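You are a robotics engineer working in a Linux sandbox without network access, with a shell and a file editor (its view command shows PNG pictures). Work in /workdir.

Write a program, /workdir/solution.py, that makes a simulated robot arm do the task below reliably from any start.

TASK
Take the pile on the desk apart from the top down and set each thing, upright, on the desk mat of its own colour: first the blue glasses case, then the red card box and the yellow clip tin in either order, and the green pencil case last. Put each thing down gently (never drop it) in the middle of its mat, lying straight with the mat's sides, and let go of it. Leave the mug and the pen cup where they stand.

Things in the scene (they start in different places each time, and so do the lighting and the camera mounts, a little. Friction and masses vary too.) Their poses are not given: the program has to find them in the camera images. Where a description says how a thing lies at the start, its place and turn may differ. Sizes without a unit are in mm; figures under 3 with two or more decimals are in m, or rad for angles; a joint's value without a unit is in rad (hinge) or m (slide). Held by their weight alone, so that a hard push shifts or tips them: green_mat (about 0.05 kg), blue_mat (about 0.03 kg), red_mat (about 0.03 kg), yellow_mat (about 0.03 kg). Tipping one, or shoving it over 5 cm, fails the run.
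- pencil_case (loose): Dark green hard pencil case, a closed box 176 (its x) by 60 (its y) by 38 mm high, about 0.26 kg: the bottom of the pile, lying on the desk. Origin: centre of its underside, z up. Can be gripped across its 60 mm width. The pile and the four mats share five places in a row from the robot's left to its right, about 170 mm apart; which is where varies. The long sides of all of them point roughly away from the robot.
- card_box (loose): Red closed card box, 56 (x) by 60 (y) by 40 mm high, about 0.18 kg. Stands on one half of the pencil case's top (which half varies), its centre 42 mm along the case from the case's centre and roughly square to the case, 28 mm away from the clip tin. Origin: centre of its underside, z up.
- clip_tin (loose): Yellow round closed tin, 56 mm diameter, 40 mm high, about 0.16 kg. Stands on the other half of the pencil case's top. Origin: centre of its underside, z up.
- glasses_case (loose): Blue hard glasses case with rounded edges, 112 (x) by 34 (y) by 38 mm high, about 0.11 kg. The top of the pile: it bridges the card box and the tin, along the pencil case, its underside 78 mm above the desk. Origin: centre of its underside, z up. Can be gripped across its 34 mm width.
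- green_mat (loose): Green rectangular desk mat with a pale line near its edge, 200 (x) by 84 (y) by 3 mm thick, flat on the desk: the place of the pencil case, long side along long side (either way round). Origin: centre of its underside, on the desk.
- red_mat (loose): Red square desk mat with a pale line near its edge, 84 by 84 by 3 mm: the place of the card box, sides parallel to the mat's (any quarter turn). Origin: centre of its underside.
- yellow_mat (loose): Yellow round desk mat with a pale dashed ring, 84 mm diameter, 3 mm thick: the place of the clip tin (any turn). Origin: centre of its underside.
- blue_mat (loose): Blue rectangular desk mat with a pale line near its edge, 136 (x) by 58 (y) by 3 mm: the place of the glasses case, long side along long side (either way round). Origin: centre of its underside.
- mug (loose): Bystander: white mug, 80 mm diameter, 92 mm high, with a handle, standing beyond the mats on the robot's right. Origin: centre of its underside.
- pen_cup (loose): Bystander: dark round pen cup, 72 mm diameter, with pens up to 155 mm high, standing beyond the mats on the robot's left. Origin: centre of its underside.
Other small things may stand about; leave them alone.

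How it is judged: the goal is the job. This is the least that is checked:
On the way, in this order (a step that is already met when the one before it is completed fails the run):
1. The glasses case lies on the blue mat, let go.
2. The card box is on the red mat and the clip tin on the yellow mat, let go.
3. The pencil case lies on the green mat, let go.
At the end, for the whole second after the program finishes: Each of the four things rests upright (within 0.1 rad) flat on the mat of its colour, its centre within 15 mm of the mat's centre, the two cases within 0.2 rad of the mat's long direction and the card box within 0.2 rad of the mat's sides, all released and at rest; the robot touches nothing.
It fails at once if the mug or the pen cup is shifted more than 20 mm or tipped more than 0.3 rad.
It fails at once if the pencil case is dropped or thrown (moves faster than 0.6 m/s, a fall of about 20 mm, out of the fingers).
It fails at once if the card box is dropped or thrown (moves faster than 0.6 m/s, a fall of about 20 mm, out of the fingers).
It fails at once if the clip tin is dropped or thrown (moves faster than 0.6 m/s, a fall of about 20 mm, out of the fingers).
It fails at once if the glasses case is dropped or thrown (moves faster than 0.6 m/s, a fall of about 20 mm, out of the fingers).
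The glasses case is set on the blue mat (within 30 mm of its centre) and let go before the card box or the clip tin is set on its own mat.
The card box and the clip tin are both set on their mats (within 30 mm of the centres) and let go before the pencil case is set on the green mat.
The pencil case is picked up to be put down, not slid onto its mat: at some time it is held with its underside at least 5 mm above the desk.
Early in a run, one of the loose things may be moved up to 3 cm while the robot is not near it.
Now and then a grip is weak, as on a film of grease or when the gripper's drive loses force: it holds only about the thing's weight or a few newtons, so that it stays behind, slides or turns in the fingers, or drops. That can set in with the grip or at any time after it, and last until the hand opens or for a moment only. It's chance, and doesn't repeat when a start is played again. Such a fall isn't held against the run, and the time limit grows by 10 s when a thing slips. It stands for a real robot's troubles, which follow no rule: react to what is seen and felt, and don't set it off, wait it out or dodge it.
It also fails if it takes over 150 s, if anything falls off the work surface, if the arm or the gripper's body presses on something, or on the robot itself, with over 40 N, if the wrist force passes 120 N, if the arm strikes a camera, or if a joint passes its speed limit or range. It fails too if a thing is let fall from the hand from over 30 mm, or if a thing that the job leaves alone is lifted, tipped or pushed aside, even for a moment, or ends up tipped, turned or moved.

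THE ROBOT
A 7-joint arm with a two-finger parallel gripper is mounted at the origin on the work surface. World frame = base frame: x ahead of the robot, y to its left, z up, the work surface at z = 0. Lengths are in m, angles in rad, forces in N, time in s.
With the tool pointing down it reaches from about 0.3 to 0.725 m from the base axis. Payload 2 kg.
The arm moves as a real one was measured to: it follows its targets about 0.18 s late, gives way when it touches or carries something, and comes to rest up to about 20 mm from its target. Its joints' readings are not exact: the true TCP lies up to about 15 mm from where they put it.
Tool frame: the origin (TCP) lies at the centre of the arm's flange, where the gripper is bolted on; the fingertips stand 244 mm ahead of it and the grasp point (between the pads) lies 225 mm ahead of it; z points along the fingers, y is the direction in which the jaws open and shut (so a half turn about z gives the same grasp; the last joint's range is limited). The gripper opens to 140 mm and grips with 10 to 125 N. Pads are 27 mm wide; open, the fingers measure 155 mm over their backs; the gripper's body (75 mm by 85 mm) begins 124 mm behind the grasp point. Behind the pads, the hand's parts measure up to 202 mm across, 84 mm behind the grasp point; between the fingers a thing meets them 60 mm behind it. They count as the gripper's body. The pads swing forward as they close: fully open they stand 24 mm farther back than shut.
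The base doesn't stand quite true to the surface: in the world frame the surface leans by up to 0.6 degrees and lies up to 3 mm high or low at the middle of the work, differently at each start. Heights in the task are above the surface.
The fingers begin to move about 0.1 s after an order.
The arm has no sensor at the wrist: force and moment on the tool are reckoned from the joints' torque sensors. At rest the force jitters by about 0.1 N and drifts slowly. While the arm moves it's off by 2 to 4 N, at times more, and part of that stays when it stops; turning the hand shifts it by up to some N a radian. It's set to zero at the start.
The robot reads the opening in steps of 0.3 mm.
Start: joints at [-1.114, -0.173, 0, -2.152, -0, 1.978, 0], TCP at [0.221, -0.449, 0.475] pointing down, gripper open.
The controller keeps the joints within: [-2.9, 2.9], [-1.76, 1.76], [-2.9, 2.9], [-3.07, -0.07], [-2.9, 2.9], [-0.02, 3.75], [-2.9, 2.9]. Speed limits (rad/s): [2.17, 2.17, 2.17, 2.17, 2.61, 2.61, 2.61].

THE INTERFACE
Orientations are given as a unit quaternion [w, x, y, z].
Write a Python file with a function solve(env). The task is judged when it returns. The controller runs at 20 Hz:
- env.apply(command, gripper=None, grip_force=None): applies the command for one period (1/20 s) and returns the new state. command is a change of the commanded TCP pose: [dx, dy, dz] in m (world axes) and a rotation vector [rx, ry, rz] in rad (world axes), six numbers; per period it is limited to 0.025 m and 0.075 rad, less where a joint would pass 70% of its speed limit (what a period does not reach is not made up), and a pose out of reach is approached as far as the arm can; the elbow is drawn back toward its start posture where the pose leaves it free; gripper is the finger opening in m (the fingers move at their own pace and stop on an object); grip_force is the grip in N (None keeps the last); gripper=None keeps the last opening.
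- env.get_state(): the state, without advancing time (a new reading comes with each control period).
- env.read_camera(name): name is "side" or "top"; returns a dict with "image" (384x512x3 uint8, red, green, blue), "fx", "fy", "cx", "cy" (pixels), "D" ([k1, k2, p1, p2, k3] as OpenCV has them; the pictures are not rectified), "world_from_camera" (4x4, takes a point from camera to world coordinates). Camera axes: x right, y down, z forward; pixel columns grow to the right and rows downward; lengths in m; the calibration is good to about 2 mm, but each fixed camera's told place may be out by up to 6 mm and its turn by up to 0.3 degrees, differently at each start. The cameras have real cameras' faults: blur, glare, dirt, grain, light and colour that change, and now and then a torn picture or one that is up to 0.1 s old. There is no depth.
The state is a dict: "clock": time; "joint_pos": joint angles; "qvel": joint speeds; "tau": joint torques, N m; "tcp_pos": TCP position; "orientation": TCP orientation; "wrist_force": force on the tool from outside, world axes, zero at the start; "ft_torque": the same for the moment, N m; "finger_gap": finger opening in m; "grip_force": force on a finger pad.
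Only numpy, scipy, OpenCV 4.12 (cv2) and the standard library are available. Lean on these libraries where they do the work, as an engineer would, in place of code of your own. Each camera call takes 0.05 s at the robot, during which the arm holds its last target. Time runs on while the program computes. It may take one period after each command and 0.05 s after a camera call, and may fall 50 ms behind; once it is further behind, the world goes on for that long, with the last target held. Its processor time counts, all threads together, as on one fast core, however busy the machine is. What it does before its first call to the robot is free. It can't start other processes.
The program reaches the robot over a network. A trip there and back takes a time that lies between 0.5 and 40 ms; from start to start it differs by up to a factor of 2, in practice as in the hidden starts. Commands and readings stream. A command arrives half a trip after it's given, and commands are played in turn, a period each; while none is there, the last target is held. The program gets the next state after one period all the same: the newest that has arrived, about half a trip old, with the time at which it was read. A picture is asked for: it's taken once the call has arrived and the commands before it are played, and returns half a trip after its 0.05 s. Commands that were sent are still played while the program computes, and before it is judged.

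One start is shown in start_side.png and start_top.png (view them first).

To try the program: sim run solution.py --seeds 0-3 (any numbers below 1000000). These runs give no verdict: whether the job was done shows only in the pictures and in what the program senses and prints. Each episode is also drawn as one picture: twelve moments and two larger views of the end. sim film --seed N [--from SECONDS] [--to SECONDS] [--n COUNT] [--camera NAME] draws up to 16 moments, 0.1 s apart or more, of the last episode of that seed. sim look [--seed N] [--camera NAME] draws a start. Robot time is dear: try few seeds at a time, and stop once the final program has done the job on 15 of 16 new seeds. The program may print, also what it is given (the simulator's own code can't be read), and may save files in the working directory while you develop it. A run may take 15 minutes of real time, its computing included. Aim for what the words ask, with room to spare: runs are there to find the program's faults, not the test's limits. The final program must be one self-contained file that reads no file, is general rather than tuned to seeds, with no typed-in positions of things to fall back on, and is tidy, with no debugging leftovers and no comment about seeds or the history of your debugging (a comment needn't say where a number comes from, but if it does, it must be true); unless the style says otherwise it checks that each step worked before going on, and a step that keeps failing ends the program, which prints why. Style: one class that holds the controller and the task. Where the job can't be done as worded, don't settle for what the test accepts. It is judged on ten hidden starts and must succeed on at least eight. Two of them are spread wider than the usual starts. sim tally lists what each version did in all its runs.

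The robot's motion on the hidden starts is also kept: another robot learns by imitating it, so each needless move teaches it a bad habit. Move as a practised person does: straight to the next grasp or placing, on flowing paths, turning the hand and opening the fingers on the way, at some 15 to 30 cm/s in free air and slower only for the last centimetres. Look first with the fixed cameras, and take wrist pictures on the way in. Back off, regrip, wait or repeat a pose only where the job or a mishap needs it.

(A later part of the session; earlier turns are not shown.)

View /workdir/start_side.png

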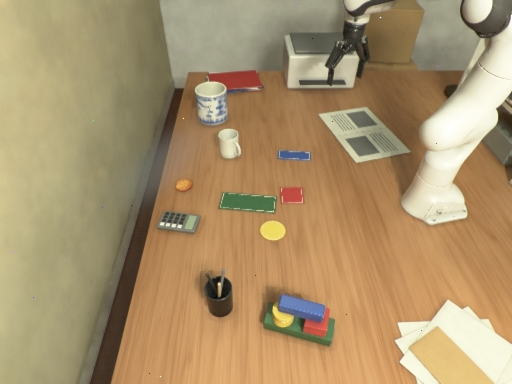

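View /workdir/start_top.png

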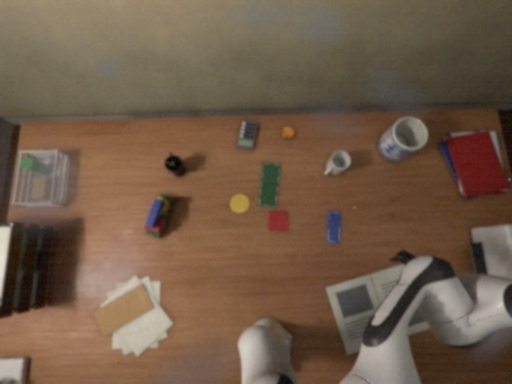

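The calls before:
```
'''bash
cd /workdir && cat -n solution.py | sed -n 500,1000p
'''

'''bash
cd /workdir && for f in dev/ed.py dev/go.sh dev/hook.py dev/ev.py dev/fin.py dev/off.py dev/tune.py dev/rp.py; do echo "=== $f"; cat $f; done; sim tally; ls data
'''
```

```text
   500	        steps = np.linalg.norm(moves, axis=1) + 1e-9
   501	        left = np.r_[np.cumsum(steps[::-1])[::-1], 0]
   502	        bend = np.linalg.norm(np.diff(moves / steps[:, None], axis=0), axis=1) / steps[1:]
   503	        speed = np.r_[0, np.minimum(SPEED, np.sqrt(1.5 * ACCELERATION / (bend + 1e-6))), 0]
   504	        if touch:
   505	            speed = np.minimum(speed, TOUCH_SPEED + 4 * np.maximum(left - OVERREACH - 0.007, 0))
   506	        else:
   507	            speed = np.minimum(speed, 0.05 + 2.5 * left)
   508	        gain = 2 * ACCELERATION * left
   509	        squared = np.minimum.accumulate(speed ** 2 + gain) - gain
   510	        squared = np.minimum.accumulate((squared - gain)[::-1])[::-1] + gain
   511	        speed = np.sqrt(np.maximum(squared, 1e-6))
   512	        return np.r_[0, np.cumsum(2 * steps / (speed[1:] + speed[:-1]))], left
   513	
   514	    # ------------------------------------------------------------------ moving
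   515	
   516	    def travel(self, goal, watched=(), opening=None, touch=False, unless=lambda: False):
   517	        """Move to goal(), which may change as the `watched` things are looked at on the way.
   518	
   519	        With `touch` the move ends at a creep. Returns how it ended: "arrived", "touched",
   520	        "slipped" or, once unless() holds, "called off".
   521	        """
   522	        gaps = {self.opening if self.held is None else self.held_width, opening} - {None}
   523	        path = self.plan_path(self.to_desk(self.target[:4]), goal(), gaps)
   524	        times, left = self.time_path(path, touch)
   525	        path[:, :3] -= self.offset(path[:, :3])
   526	        path += np.outer(left / left[0], self.target[:4] - path[0])
   527	        left -= OVERREACH * touch
   528	        looks = self.plan_looks(left[0], watched)
   529	        shift, now, owed = np.zeros(4), 0.0, 0.0
   530	
   531	        while now < times[-1]:
   532	            # A picture holds up the commands; the steps around it are longer, to keep the flow.
   533	            looking = bool(looks) and np.interp(now, times, left) < looks[0][0] and not owed
   534	            now += PERIOD + owed + LOOK_PAUSE / 2 * looking
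   535	            owed = LOOK_PAUSE / 2 * looking
   536	            to_go = np.interp(now, times, left)
   537	            if left[0] - to_go > min(0.06, left[0] / 2):
   538	                change = self.to_arm(goal()) - path[-1] - shift
   539	                if to_go < 0.06 and np.linalg.norm(change[:2]) > 0.012:
   540	                    return self.travel(goal, watched, opening, touch, unless)
   541	                limit = np.array([0.004, 0.004, 0.004, 0.03])
   542	                shift += np.clip(0.35 * change, -limit, limit)
   543	                self.opening = opening or self.opening
   544	            self.target[:4] = shift + [np.interp(now, times, column) for column in path.T]
   545	            self.step(feeling=touch and to_go < 0.012)
   546	            if self.slipped():
   547	                self.halt()
   548	                return "slipped"
   549	            if self.touched(touch and to_go < 0.03):
   550	                self.halt()
   551	                return "touched"
   552	            if unless():
   553	                return "called off"
   554	            if looking:
   555	                self.glance(looks.pop(0)[1], watched if to_go > 0.1 else watched[:1])
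   556	        return "arrived"
   557	
   558	    @staticmethod
   559	    def plan_looks(length, watched):
   560	        """(Distance to go, camera) of the pictures to be taken on a path of this length."""
   561	        looks = [(to_go, "side") for to_go in (0.38, 0.17, 0.05)]
   562	        if not all(thing.in_sight for thing in watched[:2]):
   563	            looks.insert(1, (0.27, "top"))
   564	        return [look for look in looks if watched and look[0] < length - 0.03]
   565	
   566	    def glance(self, camera, things):
   567	        """Take a picture on the move and leave the work on it for the next control periods."""
   568	        view = self.look(camera)
   569	        self.chores.clear()
   570	        if camera == "side":
   571	            self.sight_hand(view)
   572	        self.chores.extend(partial(self.track, thing, [view]) for thing in things)
   573	        if camera == "side" and self.held is not None:
   574	            self.chores.append(partial(self.track_held, view))
   575	
   576	    def feel_down(self, depth):
   577	        """Lower the hand until it touches, by `depth` at most."""
   578	        floor = self.target[2] - depth
   579	        while self.target[2] > floor and not self.touched(True) and not self.slipped():
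   580	            above = self.target[2] - floor - OVERREACH - 0.007
   581	            self.target[2] -= PERIOD * np.clip(TOUCH_SPEED + 4 * above, TOUCH_SPEED, 0.15)
   582	            self.step(feeling=True)
   583	        self.halt()
   584	
   585	    def withdraw(self, aside=0.0):
   586	        """Lift the empty hand clear of everything, and swing it `aside` to free the view."""
   587	        end = self.to_desk(self.target[:4])
   588	        near = [top_of(t) for t in self.things if distance_beside(t, end) < 0.03]
   589	        end[2] = max(end[2], max(near, default=0) + 0.075)
   590	        end[0] += aside if end[0] < 0.42 else -aside
   591	        end[1] -= aside
   592	        self.travel(lambda: end)
   593	        self.settle()
   594	
   595	    def settle(self):
   596	        """Let the arm catch up with its target. Returns False if something is in the way."""
   597	        for _ in range(8):
   598	            error = self.reading(self.state) - self.target
   599	            if np.linalg.norm(error[:2]) < 0.005 and abs(error[2]) < 0.008:
   600	                return True
   601	            self.step()
   602	            if self.touched(False):
   603	                break
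   604	        if self.touched(False) or error[2] > 0.01:
   605	            self.halt()
   606	            return False
   607	        return True
   608	
   609	    def halt(self):
   610	        """Stop where the hand is, without pressing on what it has met."""
   611	        self.target[2] = self.reading(self.state)[2]
   612	        self.step(frozen=True)
   613	
   614	    def squeeze(self):
   615	        """Close the fingers until they stand still."""
   616	        self.opening = 0.0
   617	        for count in range(30):
   618	            self.step(frozen=count > 3)
   619	            closing = self.recent[-2]["finger_gap"] - self.state["finger_gap"]
   620	            if closing < 0.0005 and (count > 12 or self.state["grip_force"] > 0.7 * GRIP_FORCE):
   621	                return
   622	
   623	    def spread(self, width, room):
   624	        """Open the fingers by `room` on each side and wait until they are clear of the thing."""
   625	        self.opening = min(width + 2 * room, MAX_OPENING)
   626	        for _ in range(30):
   627	            self.step(frozen=True)
   628	            if self.state["finger_gap"] > width + room / 2:
   629	                return
   630	        raise RuntimeError("the fingers do not open")
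   631	
   632	    def slipped(self):
   633	        return self.held is not None and self.state["finger_gap"] < self.held_width - 0.008
   634	
   635	    def touched(self, expected):
   636	        """Whether something has begun to push the hand up; slight forces count if `expected`."""
   637	        force = np.array([state["wrist_force"][2] for state in self.recent])
   638	        push = force[-2:].mean() - np.median(force[:10])
   639	        sinking = (self.recent[-2]["tcp_pos"] - self.recent[-1]["tcp_pos"])[2] / PERIOD
   640	        descending = self.target[2] < self.reading(self.state)[2]
   641	        return descending and (push > 7 or expected and push > 2 and sinking < TOUCH_SPEED / 3)
   642	
   643	    def step(self, feeling=False, frozen=False):
   644	        """One control period toward the target, making up for the arm's friction and sag.
   645	
   646	        The arm is steered to where the target was one ARM_LAG ago. It is left to give way
   647	        along z when `feeling` for a contact, and wholly when `frozen`.
   648	        """
   649	        if self.chores:
   650	            self.chores.popleft()()
   651	        self.targets.append(np.r_[self.state["clock"], self.target])
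   652	        clocks, *columns = np.transpose(self.targets)
   653	        expected = [np.interp(clocks[-1] - ARM_LAG, clocks, column).mean() for column in columns]
   654	        active = np.array([1, 1, not feeling, 1, 1, 1], bool) & (not frozen)
   655	        error = (self.reading(self.state) - expected) * active
   656	        pace = np.linalg.norm(self.target[:3] - expected[:3]) / ARM_LAG[1]
   657	        self.sag += SAG_GAIN * error / (1 + (pace / 0.07) ** 2)
   658	        self.sag = np.clip(self.sag, -SAG_LIMIT, SAG_LIMIT)
   659	        self.push = np.where(active, STIFFENING * error, self.push)
   660	        command = self.target - self.sag - self.push
   661	
   662	        old_place, old_turn = self.flange_pose(self.command)
   663	        new_place, new_turn = self.flange_pose(command)
   664	        move, turn = new_place - old_place, (new_turn * old_turn.inv()).as_rotvec()
   665	        excess = max(np.linalg.norm(move) / 0.024, np.linalg.norm(turn) / 0.072, 1)
   666	        self.command += (command - self.command) / excess
   667	        self.state = self.env.apply(np.r_[move, turn] / excess, gripper=self.opening,
   668	                                    grip_force=GRIP_FORCE)
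   669	        self.recent.append(self.state)
   670	
   671	    @staticmethod
   672	    def flange_pose(coordinates):
   673	        turn = (Rotation.from_rotvec([*coordinates[4:], 0])
   674	                * Rotation.from_euler("xz", [np.pi, coordinates[3]]))
   675	        return coordinates[:3] - turn.apply([0, 0, GRASP_POINT]), turn
   676	
   677	    @staticmethod
   678	    def tool_axes(state):
   679	        return Rotation.from_quat(state["orientation"], scalar_first=True).as_matrix()
   680	
   681	    def reading(self, state):
   682	        """The controller's coordinates of the hand, as the joints tell them."""
   683	        axes = self.tool_axes(state)
   684	        return np.r_[state["tcp_pos"] + GRASP_POINT * axes[:, 2],
   685	                     np.arctan2(axes[1, 0], axes[0, 0]), axes[1, 2], -axes[0, 2]]
   686	
   687	    # ------------------------------------------------------------------ where the hand really is
   688	
   689	    def hand(self):
   690	        return self.to_desk(self.reading(self.state)[:4])
   691	
   692	    def to_desk(self, pose):
   693	        return pose + np.r_[self.offset(pose[None, :3])[0], 0]
   694	
   695	    def to_arm(self, pose):
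   696	        return pose - np.r_[self.offset(pose[None, :3])[0], 0]
   697	
   698	    @staticmethod
   699	    def kinship(a, b):
   700	        """How alike the offsets are at two sets of places: a broad trend and local quirks."""
   701	        distance = cdist(a, b)
   702	        return np.exp(-0.5 * (distance / OFFSET_RANGE) ** 2) + 0.05 * np.exp(-distance / 0.2)
   703	
   704	    def offset(self, places):
   705	        """From the hand as the joints tell it to the hand in the desk frame, at these places."""
   706	        usual = BASE_TURN * np.cross((0, 0, 1), places)
   707	        return usual + self.kinship(places, self.offset_places) @ self.offset_weights
   708	
   709	    def add_clue(self, direction, true_place, noise, told_place=None):
   710	        """Learn that along `direction` the hand is at `true_place` (Gaussian-process regression)."""
   711	        if told_place is None:
   712	            told_place = self.reading(self.state)[:3]
   713	        unusual = true_place - told_place - BASE_TURN * np.cross((0, 0, 1), told_place)
   714	        self.clues.append([*told_place, *direction, direction @ unusual, noise])
   715	        places, directions, values, noises = np.split(np.array(self.clues), [3, 6, 7], axis=1)
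   716	        scaled = directions * OFFSET_SIZE
   717	        covariance = self.kinship(places, places) * (scaled @ scaled.T)
   718	        variances = noises[:, 0] ** 2
   719	        for _ in range(3):
   720	            # Clues that the others contradict lose their weight.
   721	            inverse = np.linalg.inv(covariance + np.diag(variances))
   722	            weights = inverse @ values[:, 0]
   723	            misfit = weights / np.diag(inverse)
   724	            allowed = 1 / np.diag(inverse) - variances + noises[:, 0] ** 2
   725	            variances = noises[:, 0] ** 2 + np.maximum(misfit ** 2 - 4 * allowed, 0)
   726	        self.offset_places = places
   727	        self.offset_weights = weights[:, None] * scaled * OFFSET_SIZE
   728	
   729	    def sight_hand(self, view):
   730	        """Match the hand's dark outline in a side picture and learn from where it is."""
   731	        reach, zoom = 8, 4
   732	        wrist = cylinder(0.043, -0.06, -0.008)          # white, and in front of the hand's top
   733	        *parts, wrist = [project(view, view.flange + view.offset + part @ view.axes.T)
   734	                         for part in [*hand_parts(view.gap), wrist]]
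   735	        corners = np.vstack(parts)
   736	        low = np.maximum(corners.min(axis=0) - 5, reach).astype(int)
   737	        high = np.minimum(corners.max(axis=0) + 6, np.array(view.image.shape[1::-1]) - reach)
   738	        high = high.astype(int)
   739	        if np.any(high - low < 20):
   740	            return
   741	        outline = np.zeros((high - low)[::-1] * zoom, np.float32)
   742	        for part in parts:
   743	            fill(outline, (part - low + 0.5) * zoom - 0.5)
   744	        fill(outline, (wrist - low + 0.5) * zoom - 0.5, value=0)
   745	        outline = cv2.resize(outline, None, fx=1 / zoom, fy=1 / zoom, interpolation=cv2.INTER_AREA)
   746	        edges = cv2.GaussianBlur(outline, (0, 0), 0.6) - cv2.GaussianBlur(outline, (0, 0), 1.6)
   747	        edges -= np.abs(edges) * edges.sum() / np.abs(edges).sum()
   748	
   749	        window = view.image[low[1] - reach:high[1] + reach, low[0] - reach:high[0] + reach]
   750	        window = window.astype(np.float32)
   751	        blackness = -np.log(2.5 * window.max(axis=2) - 1.5 * window.min(axis=2) + 10)
   752	        scores = cv2.matchTemplate(blackness, edges, cv2.TM_CCORR) / np.abs(edges).sum()
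   753	        _, best, _, peak = cv2.minMaxLoc(cv2.resize(scores, None, fx=10, fy=10,
   754	                                                    interpolation=cv2.INTER_CUBIC))
   755	        moved = (np.array(peak) + 0.5) / 10 - 0.5 - reach
   756	        if best < 0.1 or np.abs(moved).max() > reach - 1:
   757	            return
   758	
   759	        told = view.hand[:3]
   760	        pixels = project(view, told + view.offset + np.r_[np.zeros((1, 3)), 0.001 * np.eye(3)])
   761	        slopes = (pixels[1:] - pixels[0]).T / 0.001
< truncated lines 263-265 >
...for slope in slopes:
   765	            scale = np.linalg.norm(slope)
   766	            # A picture may be older than it seems, which matters when the hand moves.
   767	            noise = np.hypot(0.35 / scale, 0.015 * slope @ view.velocity / scale)
   768	            self.add_clue(slope / scale, told + view.offset, noise, told)
   769	
   770	    def track_held(self, view):
   771	        """Follow the held thing's place between the jaws: along the pads and up or down them."""
   772	        if self.held is None or view.held is not self.held or not view.hand_seen:
   773	            return
   774	        hand = view.hand + np.r_[view.offset, 0]
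   775	        match = self.fit(self.held, [view], self.held_pose(hand))
   776	        if match.score < GOOD_MATCH or match.seen < 0.3:
   777	            return
   778	        ray = hand[:3] - view.to_desk[:3, 3]
   779	        effect = np.c_[heading(hand[3])[:2], -ray[:2] / ray[2]]
   780	        noise = np.linalg.inv(match.seen * match.certainty)[:2, :2] + np.eye(2)
   781	        step = match.step[:2]
   782	        doubt = self.hold_doubt + 0.5 * np.eye(2)
   783	        if step @ np.linalg.solve(effect @ doubt @ effect.T + noise, step) > 12:
   784	            doubt += np.diag([25.0, 100.0])             # it has slid in the fingers
   785	        gain = doubt @ effect.T @ np.linalg.inv(effect @ doubt @ effect.T + noise)
   786	        self.hold[[0, 2]] += gain @ step / 1000
   787	        self.hold_doubt = doubt - gain @ effect @ doubt
   788	
   789	    # ------------------------------------------------------------------ seeing things
   790	
   791	    def look(self, camera):
   792	        """Take a picture, together with the arm's pose at that moment."""
   793	        before = self.state
   794	        shot = self.env.read_camera(camera)
   795	        after = self.state = self.env.get_state()
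   796	        span = max(after["clock"] - before["clock"], SHUTTER)
   797	        back = SHUTTER / span
   798	        hand = (back * self.reading(before) + (1 - back) * self.reading(after))[:4]
   799	        view = SimpleNamespace(
   800	            camera=camera, image=shot["image"], lens=np.array(shot["D"], float), colours=None,
   801	            matrix=np.array([[shot["fx"], 0, shot["cx"]], [0, shot["fy"], shot["cy"]], [0, 0, 1]]),
   802	            told_from_desk=np.linalg.inv(shot["world_from_camera"]),
   803	            hand=hand, offset=self.offset(hand[None, :3])[0], hand_seen=False, held=self.held,
   804	            joints=after["joint_pos"], gap=after["finger_gap"],
   805	            flange=back * before["tcp_pos"] + (1 - back) * after["tcp_pos"],
   806	            axes=back * self.tool_axes(before) + (1 - back) * self.tool_axes(after),
   807	            velocity=(after["tcp_pos"] - before["tcp_pos"]) / span)
   808	        self.align(view)
   809	        return view
   810	
   811	    def align(self, view):
   812	        view.from_desk = view.told_from_desk
   813	        if view.camera == "top":
   814	            view.from_desk = view.told_from_desk @ self.top_alignment
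   815	        view.to_desk = np.linalg.inv(view.from_desk)
   816	
   817	    def develop(self, view):
   818	        """Work out the colour maps of the work area, and what the robot hides of it."""
   819	        if view.colours is not None:
   820	            return
   821	        corners = project(view, np.array(list(product(*WORK_AREA.T, (0.0, 0.16)))))
   822	        view.corner = np.maximum(corners.min(axis=0), 0).astype(int)
   823	        end = corners.max(axis=0).astype(int)
   824	        view.colours, desk = colour_maps(view.image[view.corner[1]:end[1], view.corner[0]:end[0]])
   825	        view.readable = np.minimum(desk + sum(view.colours[:DARK]), 1)
   826	
   827	        flange = view.flange + view.offset
   828	        outward, up = heading(view.joints[0]), np.array([0, 0, 1.0])
   829	        sin, cos = np.sin(view.joints[1]), np.cos(view.joints[1])
   830	        elbow = (0.316 * sin + 0.0825 * cos) * outward + (0.333 + 0.316 * cos - 0.0825 * sin) * up
   831	        wrist = flange + 0.107 * up
   832	        cube = np.array(list(product((-1, 1), repeat=3)))
   833	        parts = [flange + part @ view.axes.T for part in hand_parts(view.gap)]
   834	        parts += [np.r_[a + 0.06 * cube, b + 0.06 * cube]
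   835	                  for a, b in ((flange + 0.06 * up, wrist), (wrist, elbow))]
   836	        robot = np.zeros(desk.shape, np.uint8)
   837	        for part in parts:
   838	            fill(robot, project(view, part) - view.corner)
   839	        view.robot = cv2.dilate(robot, np.ones((3, 3)))
   840	
   841	    def masks(self, view, thing, pose):
   842	        """The pixels in which something stands in front of the thing, or has the same colour."""
   843	        eye = view.to_desk[:2, 3]
   844	        hidden, alike = view.robot.copy(), np.zeros_like(view.robot)
   845	        for other in self.solids:
   846	            if other is thing or other.pose is None:
   847	                continue
   848	            at = other.pose
   849	            if other is view.held and other is self.held:
   850	                at = self.held_pose(view.hand + np.r_[view.offset, 0])
   851	            above = at[2] > pose[2] + thing.size[2] - 0.005
   852	            below = at[2] + other.size[2] < pose[2] + 0.005
   853	            nearer = np.linalg.norm(at[:2] - eye) < np.linalg.norm(pose[:2] - eye)
   854	            if other.colour == thing.colour or (not below and (above or nearer)):
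   855	                fill(alike if other.colour == thing.colour else hidden,
   856	                     project(view, placed(other.points, at)) - view.corner)
   857	        return cv2.dilate(hidden, np.ones((2, 2))) > 0, cv2.dilate(alike, np.ones((3, 3))) > 0
   858	
   859	    def fit(self, thing, views, start):
   860	        """Shift and turn the thing's shape from `start` until it covers its colour in the views.
   861	
   862	        Gives the pose, the overlap there (`score`), the share of the outline
   863	        that could be `seen`, and the `certainty` (inverse covariance, in FIT_STEPS).
   864	        """
   865	        patches = []
   866	        for view in views:
   867	            self.develop(view)
   868	            corners = project(view, placed(thing.points, start)) - view.corner
   869	            low = np.maximum(corners.min(axis=0) - 10, 0).astype(int)
   870	            high = np.minimum(corners.max(axis=0) + 11, view.robot.shape[::-1]).astype(int)
   871	            if np.any(high - low < 12):
   872	                continue
   873	            rows, columns = np.mgrid[low[1]:high[1], low[0]:high[0]].reshape(2, -1)
   874	            hidden, alike = (mask[rows, columns] for mask in self.masks(view, thing, start))
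   875	            colour = view.colours[thing.colour][rows, columns] * ~hidden
   876	            readable = np.maximum(view.readable[rows, columns] * ~hidden, colour)
   877	            pixels = np.c_[columns + view.corner[0], rows + view.corner[1], np.ones(len(rows))]
   878	            patches.append((view, pixels, colour * ~alike, readable * ~alike, colour * alike))
   879	
   880	        # Gauss-Newton on the pose and, per view, on how much the blur makes the outline grow.
   881	        x = usual = np.r_[np.zeros(3), [thing.growth[patch[0].camera] for patch in patches]]
   882	        prior = np.diag([0.001] * 3 + [12.0] * len(patches))
   883	        misfits = []
   884	        for softness in (2, 1.5) + (1,) * 10:
   885	            normal, gradient = prior.copy(), prior @ (x - usual)
   886	            common, either, seen, rim, misfit = 0, 10, 0, 1, 0
   887	            for i, (view, pixels, colour, readable, shared) in enumerate(patches):
   888	                distance, slopes = outline_distance(view, thing, start + x[:3] @ FIT_STEPS, pixels)
   889	                distance -= x[3 + i]
   890	                blur, weight = EDGE_BLUR[view.camera] * softness, VIEW_WEIGHT[view.camera]
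   891	                inside, edge, band = distance < 0, np.abs(distance) < 2.5, np.abs(distance) < 5 * blur
   892	                common += weight * (colour + shared / 4)[inside].sum()
   893	                either += weight * ((readable + shared / 4)[inside].sum() + colour[edge & ~inside].sum())
   894	                seen += weight * readable[edge].sum()
   895	                rim += weight * edge.sum()
   896	                misfit += weight * ((readable - 2 * colour) * ramp(distance, 1, -1)).sum()
   897	                cover = expit(-distance[band] / blur)
   898	                rate = weight * readable[band] * cover * (1 - cover) / blur
   899	                jacobian = np.zeros((len(cover), len(x)))
   900	                jacobian[:, :3], jacobian[:, 3 + i] = rate[:, None] * slopes[band], -rate
   901	                normal += jacobian.T @ jacobian
   902	                gradient += jacobian.T @ (weight * (colour[band] - readable[band] * cover))
   903	            misfits.append(misfit)
   904	            step = np.clip(np.linalg.solve(normal, gradient), -10, 10)
   905	            x = x - step
   906	            if softness == 1 and np.abs(step).max() < 0.25:
   907	                break
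   908	        return SimpleNamespace(
   909	            pose=start + x[:3] @ FIT_STEPS, step=x[:3], score=common / either, seen=seen / rim,
   910	            gain=misfits[0] - misfits[-1], certainty=np.linalg.inv(np.linalg.inv(normal)[:3, :3]),
   911	            growth={patch[0].camera: growth for patch, growth in zip(patches, x[3:])})
   912	
   913	    def track(self, thing, views):
   914	        """Bring a resting thing's pose up to date with new pictures. Returns the match."""
   915	        match = self.fit(thing, views, thing.pose)
   916	        if [view.camera for view in views] == ["side"]:
   917	            thing.in_sight = match.seen > 0.4 and match.score > GOOD_MATCH
   918	        if match.score < GOOD_MATCH or match.seen < 0.1:
   919	            return match
   920	        if match.seen > 0.7:
   921	            thing.growth.update(match.growth)
   922	        if match.gain > 8 and np.linalg.norm(match.step * (1, 1, 0.5)) > 4:
   923	            thing.pose, thing.certainty = match.pose, match.certainty       # it has been moved
   924	        else:
   925	            total = thing.certainty + match.seen * match.certainty
   926	            step = np.linalg.solve(total, match.seen * match.certainty @ match.step)
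   927	            thing.pose = thing.pose + step @ FIT_STEPS
   928	            thing.certainty = 0.85 * total
   929	        return match
   930	
   931	    def candidates(self, thing, views, z):
   932	        """Poses at the height z that could account for unexplained patches of the thing's colour."""
   933	        for view in views:
   934	            self.develop(view)
   935	            mask = view.colours[thing.colour] > 0.5
   936	            mask &= ~np.logical_or(*self.masks(view, thing, np.array([np.inf, np.inf, z, 0])))
   937	            count, labels, stats, _ = cv2.connectedComponentsWithStats(mask.astype(np.uint8))
   938	            for label in 1 + np.argsort(-stats[1:, cv2.CC_STAT_AREA])[:5]:
   939	                pixels = np.argwhere(labels == label)[:, ::-1] + view.corner
   940	                if len(pixels) < 25:
   941	                    break
   942	                points = back_project(view, pixels, z + thing.size[2] / 2)[:, :2]
   943	                centre, (length, width), angle = cv2.minAreaRect(np.float32(points * 1000))
   944	                centre = np.array(centre) / 1000
   945	                yaw = np.radians(angle + (90 if width > length else 0))
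   946	                if np.all(centre > WORK_AREA[0]) and np.all(centre < WORK_AREA[1]):
   947	                    yield np.array([*centre, z, wrap(yaw, thing.symmetry)])
   948	
   949	    def adopt_best(self, thing, matches, least=GOOD_MATCH):
   950	        best = max(matches, key=lambda m: m.score * min(m.seen + 0.6, 1), default=None)
   951	        if best is None or best.score < least:
   952	            return False
   953	        thing.pose, thing.certainty = best.pose, best.seen * best.certainty
   954	        thing.growth.update(best.growth)
   955	        return True
   956	
   957	    def find(self, thing, views, z, least=GOOD_MATCH):
   958	        starts = self.candidates(thing, views, z)
   959	        return self.adopt_best(thing, [self.fit(thing, views, start) for start in starts], least)
   960	
   961	    def support_height(self, thing, pose):
   962	        """The height at which the thing would rest if it were set down at this place."""
   963	        reach = max(thing.size[0] / 2 - 0.02, 0)
   964	        spine = placed(np.outer([-reach, 0, reach], (1, 0, 0)), pose)
   965	        lower = self.things[self.things.index(thing) + 1:] + list(self.mats.values())
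   966	        return max([top_of(o) for o in lower if distance_beside(o, spine).min() < 0], default=0.0)
   967	
   968	    def find_again(self, thing, views):
   969	        """Find a thing that has left the hand, on the desk or on what is left of the pile."""
   970	        last = thing.pose.copy()
   971	        last[2] = self.support_height(thing, last)
   972	        matches = []
   973	        for start in [last] + [s for z in {last[2], 0.0} for s in self.candidates(thing, views, z)]:
   974	            match = self.fit(thing, views, start)
   975	            match.pose[2] = self.support_height(thing, match.pose)
   976	            matches.append(self.fit(thing, views, match.pose))
   977	        return self.adopt_best(thing, [m for m in matches if m.seen > 0.25], least=0.7)
   978	
   979	    def survey(self):
   980	        """Find everything before the first move."""
   981	        for _ in range(ATTEMPTS):
   982	            for thing in self.solids:
   983	                thing.pose = None
   984	            views = [self.look("side"), self.look("top")]
   985	            missing = self.find_all(views)
   986	            if missing is None:
   987	                self.sight_hand(views[0])
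   988	                return
   989	        raise RuntimeError("the %s cannot be found" % missing.name)
   990	
   991	    def find_all(self, views):
   992	        """Returns the first thing that is not found, if any."""
   993	        glasses, box, tin, case = self.things
   994	        if not self.find(glasses, views, case.size[2] + box.size[2], least=0.5):
   995	            return glasses
   996	        ends = [placed(np.array([x, 0, -box.size[2]]), glasses.pose) for x in (-0.042, 0.042)]
   997	        ends = [np.r_[end, glasses.pose[3]] for end in ends]
   998	        pairs = [(self.fit(box, views, a), self.fit(tin, views, b)) for a, b in (ends, ends[::-1])]
   999	        for thing, match in zip((box, tin), max(pairs, key=lambda p: p[0].score + p[1].score)):
  1000	            if not self.adopt_best(thing, [match], least=0.3):
```

```text
=== dev/ed.py
class Ed:
    def __init__(e,f='solution.py'):e.f=f;e.s=open(f).read()
    def rep(e,a,b):
        assert e.s.count(a)==1,(e.s.count(a),a);e.s=e.s.replace(a,b)
    def between(e,a,b,new):
        assert e.s.count(a)==1,(e.s.count(a),a)
        i=e.s.index(a);j=e.s.index(b,i);e.s=e.s[:i]+new+e.s[j:]
    def save(e):open(e.f,'w').write(e.s)
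=== dev/go.sh
cd /workdir; cat solution.py dev/hook.py > dev/run.py
sim run dev/run.py --seeds $1 | tee /tmp/out.txt
awk '/^seed [0-9]+:/{s=$2} /TAG/{sub(":","",s);print s,$2}' /tmp/out.txt | while read s t; do mv data/run_$t.pkl data/r$s.pkl; done
=== dev/hook.py


import pickle, time
class Dev(PileSorter):
    def __init__(s, env):
        s.L=dict(steps=[],views=[],ev=[],clues=[]);super().__init__(env)
    def ev(s,*a): s.L['ev'].append((s.state['clock'],*a))
    def step(s,**k):
        super().step(**k);s.L['steps'].append((s.state,s.target.copy(),s.sag.copy(),s.reading(s.state),s.opening,s.held and s.held.name));s.L.setdefault('cmd',[]).append(s.command.copy())
    def look(s,c):
        v=super().look(c);d=dict(vars(v));d.update(growth=[dict(t.growth) for t in s.solids],t=s.state['clock'],poses=[None if t.pose is None else t.pose.copy() for t in s.solids],held=s.held and s.held.name,hold=None if s.hold is None else s.hold.copy(),op=s.offset_places,ow=s.offset_weights);s.L['views'].append(d);v.idx=len(s.L['views'])-1;return v
    def add_clue(s,d,p,n,told=None):
        t=s.reading(s.state)[:3] if told is None else told
        pre=d@(p-t-s.offset(t[None])[0]);super().add_clue(d,p,n,told)
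        s.ev('clue','hand' if told is not None else 'FEEL',np.round(d,2),'innov %.1f sd %.1f'%(pre*1e3,n*1e3),np.round(s.offset(t[None])[0]*1e3,1))
    def track(s,t,vs):
        p=t.pose.copy();m=super().track(t,vs)
        s.ev('track',t.name,vs[0].idx,'step',np.round(m.step,1),'score %.2f seen %.2f gain %.0f'%(m.score,m.seen,m.gain),np.round((t.pose-p)*1e3,1),vs[-1].camera);return m
    def track_held(s,v):
        super().track_held(v);m=s.lm;s.ev('inhand',v.idx,np.round(m.step,1),'score %.2f seen %.2f'%(m.score,m.seen),np.round(s.hold*1e3,1),np.round(np.diag(s.hold_doubt)**.5,1))
    def fit(s,*a):
        s.lm=super().fit(*a);return s.lm
    def travel(s,*a,**k):
        s.ev('travel',np.round(a[0](),3));r=super().travel(*a,**k);s.ev('end',r,np.round((s.hand()-a[0]())*1e3,1));return r
    def take_hold(s,t):
        super().take_hold(t);s.ev('HOLD',t.name,np.round(s.hold*1e3,1),'gap %.1f f %.1f'%(s.held_width*1e3,s.state['grip_force']),'score %.2f seen %.2f'%(s.lm.score,s.lm.seen))
    def let_go(s,z):
        t=s.held;super().let_go(z);s.ev('LETGO',t.name,np.round((t.pose-s.mats[t.colour].pose)*1e3,1))
def solve(env):
    c=Dev(env)
    try:
        c.run();c.ev('DONE')
        end=c.hand();end[2]=.25;c.travel(lambda:end);end=np.array([.25,-.42,.27,-.5]);c.travel(lambda:end);c.settle();c.look('side');c.look('top')
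    except RuntimeError as e:
        print('Stopped:',e)
    finally:
        tag='%d'%int(abs(c.L['views'][1]['to_desk'][0,3])*1e7);print('TAG',tag)
        c.L['clues']=c.clues;c.L['final']=[t.pose for t in c.solids]
        pickle.dump(c.L,open('/workdir/data/run_%s.pkl'%tag,'wb'))
=== dev/ev.py
import pickle,sys,numpy as np
np.set_printoptions(suppress=True,linewidth=200,precision=1)
L=pickle.load(open('data/r%s.pkl'%sys.argv[1],'rb'))
if len(sys.argv)>3:
    for s,t,sag,r,o,h in L['steps']:
        if float(sys.argv[2])<=s['clock']<=float(sys.argv[3]):
            print('%.2f'%s['clock'],t[:4]*1e3,'err',(r-t)*1e3,'sag',sag[:3]*1e3,'F',s['wrist_force'],'gap %.1f/%.0f gf %.1f'%(s['finger_gap']*1e3,o*1e3,s['grip_force']))
else:
    np.set_printoptions(precision=3)
    for e in L['ev']:print('%.2f'%e[0],*e[1:])
=== dev/fin.py
import sys;sys.path.insert(0,'dev')
from vw import *
T=[]
for seed in sys.argv[1:]:
    L=load(seed);row=[];n=len(L['views']);c,v=ctx(L,n-2);_,w=ctx(L,n-1);Z=6;o=[]
    for t in c.things:
        m=c.mats[t.colour];bel=(t.pose-m.pose)[:2]*1e3
        for it in range(3):
            for x,vs in((m,[v,w]),(t,[v])):x.pose=c.fit(x,vs,x.pose).pose
        o.append('%s seen %s believed %s %.2f'%(t.name[:4],(t.pose-m.pose)[:2]*1e3,bel,S.wrap((t.pose-m.pose)[3],t.symmetry)))
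    print(seed,' | '.join(o))
    for t in c.things:
        m=c.mats[t.colour];u=S.project(v,m.pose[None,:3]+[0,0,.015])[0];W=76 if t is c.pencil_case else 56 if t is c.glasses_case else 42
        row.append(cv2.resize(cv2.getRectSubPix(v.image,(W,42),tuple(map(float,np.round(u)+.5))),None,fx=5,fy=5,interpolation=cv2.INTER_CUBIC))
    for t in c.things:
        m=c.mats[t.colour];u=S.project(w,m.pose[None,:3]+[0,0,.015])[0]
        row.append(cv2.resize(cv2.getRectSubPix(w.image,(40,60),tuple(map(float,np.round(u)+.5))),(140,210),interpolation=cv2.INTER_CUBIC))
    r=np.hstack(row);cv2.putText(r,seed,(5,20),0,.7,(255,255,255),2);T.append(r)
cv2.imwrite('pics/z.png',np.vstack(T)[...,::-1])
=== dev/off.py
import sys,pickle,glob,time,numpy as np,cv2
sys.path.insert(0,'.');import solution as S
cv2.setNumThreads(1)
np.set_printoptions(precision=1,suppress=True,linewidth=200)
class Env:
    def __init__(s,d,k=0):s.d=d;s.k=k
    def get_state(s):return s.d['state']
    def read_camera(s,n):return s.d[n][s.k]
def draw(c,v,Z=3):
    im=cv2.resize(v.image,None,fx=Z,fy=Z,interpolation=cv2.INTER_CUBIC)
    for t in c.solids:
        if t.pose is not None:
            cv2.polylines(im,[cv2.convexHull(np.round(((S.project(v,S.placed(t.points,t.pose))+.5)*Z-.5)*16).astype(np.int32))],True,(0,255,255),1,cv2.LINE_AA,4)
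    return im
if __name__=='__main__':
  T=[]
  for f in sorted(glob.glob('data/s[0-9]*.pkl')):
    d=pickle.load(open(f,'rb'));c=S.PileSorter(Env(d));t0=time.time()
    try:c.survey()
    except RuntimeError as e:print(f,e);continue
    dt=time.time()-t0
    c2=S.PileSorter(Env(d,1))
    try:c2.survey()
    except RuntimeError as e:print(f,2,e);continue
    v=[c.look('side'),c.look('top')];o=[]
    for t in c.solids:
        a,b=[c.fit(t,[w],t.pose) for w in v]
        o.append('%2.0f,%2.0f(%2.0f/%2.0f)'%(*((a.pose-b.pose)[:2]*1e3),a.score*100,b.score*100))
    print(f[6:9],'%.2fs'%dt,' '.join(o),'rep %.1f %.2f'%(max(np.abs(a.pose-b.pose)[:2].max() for a,b in zip(c.solids[:8],c2.solids))*1e3,max(abs(S.wrap((a.pose-b.pose)[3],a.symmetry)) for a,b in zip(c.solids[:8],c2.solids))))
    if '-g' in sys.argv:
        print('    ',' '.join('%.0f,%.0f,%.2f'%(t.pose[0]*1e3,t.pose[1]*1e3,t.pose[3]) for t in c.solids), 'clr',np.array([c.clearance(np.r_[t.pose[:2],t.pose[2]+.028,t.pose[3]],w,t) for t,w in zip([c.glasses_case,*c.mats.values()],(.034,.034,.06,.056,.06))])*1e3)
    T.append(np.hstack([draw(c,v[0])[330:1110,480:1140],draw(c,v[1])[330:1110,420:1110]]))
  for k in range(0,len(T)-5,6):
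    cv2.imwrite('pics/o%d.png'%(k//6),np.vstack([np.hstack(T[i:i+2]) for i in range(k,k+6,2)])[...,::-1])
=== dev/tune.py
import sys;sys.path.insert(0,'dev')
from off import *
from arm import *
import copy
PA=np.load('data/arm.npy')
class Fake(Env):
    def __init__(s,d,lat=0,fs=1):
        super().__init__(d);s.st=dict(d['state']);s.qc=q0.copy();T,_=fk(s.qc);s.p=T[:3,3].copy();s.R=Ro.from_matrix(T[:3,:3]);s.q=s.st['joint_pos'].copy();s.v=np.zeros(7)
        s.n=4+lat;s.buf=[s.qc]*(s.n+1);s.u=s.qc;s.fs=fs;s.tr=[];s.g=.14;s.c=None
    def get_state(s):return s.st
    def read_camera(s,n):
        s.adv(s.qc,5);return s.d[n][0]
    def adv(s,new,n):
        M,K,Dm,J=mats(s.q,PA);h=.05/3;c=s.c;w=0;f=0
        for i in range(n):
            s.buf.append(s.qc+(new-s.qc)*(i+1)/n);s.u=s.u+(s.buf[-s.n-1]-s.u)*h/(PA[8]+h)
            f=0 if c.held is None else max(0,.003+.225-c.hold[2]-fk(s.q)[0][2,3])*5000
            s.q,s.v=sub(s.q,s.v,s.u,M,K+(f>0)*0,Dm+(f>0)*150*np.outer(J[2],J[2]),PA[9:16]*s.fs,h,J[2]*(f-PA[16]-1.7*(c.held is not None)))
        s.qc=new;T,_=fk(s.q);p=T[:3,3].copy();st=dict(s.st)
        if c.held is not None:
            fl=.003+.225-c.hold[2];w=c.held_width
        else:
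            for t in c.things:
                if t.pose is not None and np.linalg.norm(t.pose[:3]+[0,0,.25]-p)<.04:w=t.size[1]
        gap=st['finger_gap']+np.clip(s.g-st['finger_gap'],-.009,.009);gf=40*(gap<w);gap=max(gap,w)
        st.update(clock=st['clock']+h*n,tcp_pos=p,joint_pos=s.q,orientation=Ro.from_matrix(T[:3,:3]).as_quat(scalar_first=True),finger_gap=gap,grip_force=gf,wrist_force=np.array([0,0,f]));s.st=st
        s.tr.append([st['clock'],*c.reading(st),*c.target,*c.command])
    def apply(s,c,gripper,grip_force):
        s.p=s.p+c[:3];s.R=Ro.from_rotvec(c[3:])*s.R;s.g=gripper;s.adv(ik(s.qc,s.p,s.R,.039),3);return s.st
class C(S.PileSorter):
    def survey(s):
        s.rec=[];ps=POSES[s.seed]
        for t,p in zip(s.solids,ps):t.pose=p.copy()
        s.keep_out=[S.solid("mug",5,(130,130,92),0),S.solid("c",4,(96,96,158),0)];s.keep_out[0].pose,s.keep_out[1].pose=ps[8:]
    def sight_hand(s,v):pass
    def track_held(s,v):pass
    def track(s,*a):pass
    def develop(s,*a):pass
    def add_clue(s,*a):pass
    def fit(s,*a):return S.SimpleNamespace(score=0,seen=0)
    def travel(s,goal,*a,**k):
        i=len(s.env.tr);r=super().travel(goal,*a,**k);s.legs.append((i,goal(),k.get('touch',False)));return r
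POSES={}
for n in(0,1,2,3,5,7):
    c=S.PileSorter(Env(pickle.load(open('data/s%03d.pkl'%n,'rb'))));c.survey();POSES[n]=[t.pose for t in c.solids]
def one(a):
    n,lat,fs,par=a
    for k,v in par.items():setattr(S,k,v)
    e=Fake(pickle.load(open('data/s%03d.pkl'%n,'rb')),lat,fs);c=e.c=C(e);c.seed=n;c.legs=[]
    for t in [None]:c.survey()
    o=[]
    for t in c.things:
        c.pick_up(t);tr=np.array(e.tr)[c.legs[-1][0]:];g=c.legs[-1][1];k=np.r_[0,np.where(tr[:,3]>g[2]+.028)[0]][-1]
        a=[np.linalg.norm(tr[k:,1:3]-g[:2],axis=1).max(),np.linalg.norm(tr[-1,1:3]-g[:2]),abs(tr[-1,3]-g[2]),g[2]-tr[k:,3].min()]
        if c.held is None: return np.full(10,99.),None
        m=len(c.legs);c.set_down(t);tr=np.array(e.tr)[c.legs[m][0]:];g=c.legs[m][1];k=np.argmax(tr[:,3]);k+=np.argmax(tr[k:,3]<g[2]+.017)
        o.append(a+[np.linalg.norm(tr[k,1:3]-g[:2]),(tr[k-1,3]-tr[k,3])/.05,np.linalg.norm(tr[k,5:7])])
    tr=np.array(e.tr);rough=np.abs(np.diff(tr[:,13:16],2,axis=0)).mean()
    return np.r_[np.mean(o,0)*1e3,rough*1e3,e.st['clock'],len(c.legs)],tr
def ev(pool,**par):
    r=np.array([x[0] for x in pool.map(one,[(n,l,f,par) for n,l,f in((0,0,1),(1,2,1),(2,0,1.3),(3,2,.8),(5,1,1.2),(7,1,1))])]);print(r.mean(0),flush=True)
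if __name__=='__main__':
    from multiprocessing import Pool
    print('entry lat, grasp lat, grasp z, under, place lat, touch v, tilt, rough, T, legs')
    with Pool(4) as pool:
        base=dict(ARM_LAG=.235,SPREAD=.08,SMOOTH=.6,PACE=1.,HEADROOM=.026,ACCELERATION=.7,kp=.5,ki=.05,kt=.3,kti=.03)
        for ch in [{},dict(SMOOTH=1.),dict(SMOOTH=1.,kp=.8),dict(SMOOTH=1.,kp=.8,ki=.1),dict(SMOOTH=1.,kp=.7,ki=.15,PACE=.08),dict(SMOOTH=1.,kp=.7,ki=.1,PACE=.15),dict(SMOOTH=1,SPREAD=0),dict(SMOOTH=1,SPREAD=.13),dict(SMOOTH=1,kt=0,kti=0),dict(SMOOTH=1,kt=.7,kti=.03),dict(SMOOTH=1,kt=1,kti=0),dict(SMOOTH=1,HEADROOM=.032),dict(SMOOTH=1,ACCELERATION=.5)]:
            p={**base,**ch};kp,ki,kt,kti=[p.pop(k) for k in('kp','ki','kt','kti')];print(ch,end=' ')
            ev(pool,**p,STIFFENING=np.array([kp,kp,kp*.7,.5,kt,kt]),SAG_GAIN=np.array([ki,ki,ki,.1,kti,kti]))
=== dev/rp.py
import sys;sys.path.insert(0,'dev')
from vw import *
for seed in sys.argv[1:]:
  L=load(seed);c0=S.PileSorter(Env(dict(state=L['steps'][0][0])))
  vs=[ctx(L,i)[1] for i in(0,1)];c0.find_all(vs)
  for i in range(2,len(L['views'])-2):
    c,v=ctx(L,i)
    for t,t0 in zip(c.solids[:8],c0.solids):
        t.growth=t0.growth
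        if t is c.held:continue
        m=c.fit(t,[v],t.pose)
        if m.score>.6 and m.seen>.1 and m.gain>5 and np.linalg.norm(m.step*(1,1,.5))>4:print(seed,i,'%.1f'%v.t,v.camera,t.name,m.step,'score %.2f seen %.2f gain %.0f'%(m.score,m.seen,m.gain))
version 1, dev/cap.py: 4 runs, on seeds 0-3; peak wrist force 0 N, highest fall 0 mm, largest shift of a thing to be left alone 0 mm
version 2, dev/exp1.py: 1 runs, on seeds 0; peak wrist force 20 N, highest fall 0 mm, largest shift of a thing to be left alone 0 mm
version 3, dev/cap.py: 20 runs, on seeds 4-23; peak wrist force 0 N, highest fall 0 mm, largest shift of a thing to be left alone 0 mm
version 4, dev/run.py: 1 runs, on seeds 0; peak wrist force 8 N, highest fall 0 mm, largest shift of a thing to be left alone 0 mm
version 5, dev/run.py: 4 runs, on seeds 1-4; peak wrist force 36 N, highest fall 0 mm, largest shift of a thing to be left alone 0 mm
version 6, dev/run.py: 4 runs, on seeds 1,3,5-6; peak wrist force 8 N, highest fall 0 mm, largest shift of a thing to be left alone 0 mm
The program as it stands hasn't run.
arm.npy
arm_0.02.npy
arm_0.035.npy
arm_0.042.npy
arm_0.05.npy
arm_0.1.npy
arm_0.15.npy
arm_0.25.npy
exp1.pkl
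old
r1.pkl
r3.pkl
r5.pkl
r6.pkl
s000.pkl
s001.pkl
s002.pkl
s003.pkl
s004.pkl
s005.pkl
s006.pkl
s007.pkl
s008.pkl
s009.pkl
s010.pkl
s011.pkl
s012.pkl
s013.pkl
s014.pkl
s015.pkl
s016.pkl
s017.pkl
s018.pkl
s019.pkl
s020.pkl
s021.pkl
s022.pkl
s023.pkl
seeds.txt
```

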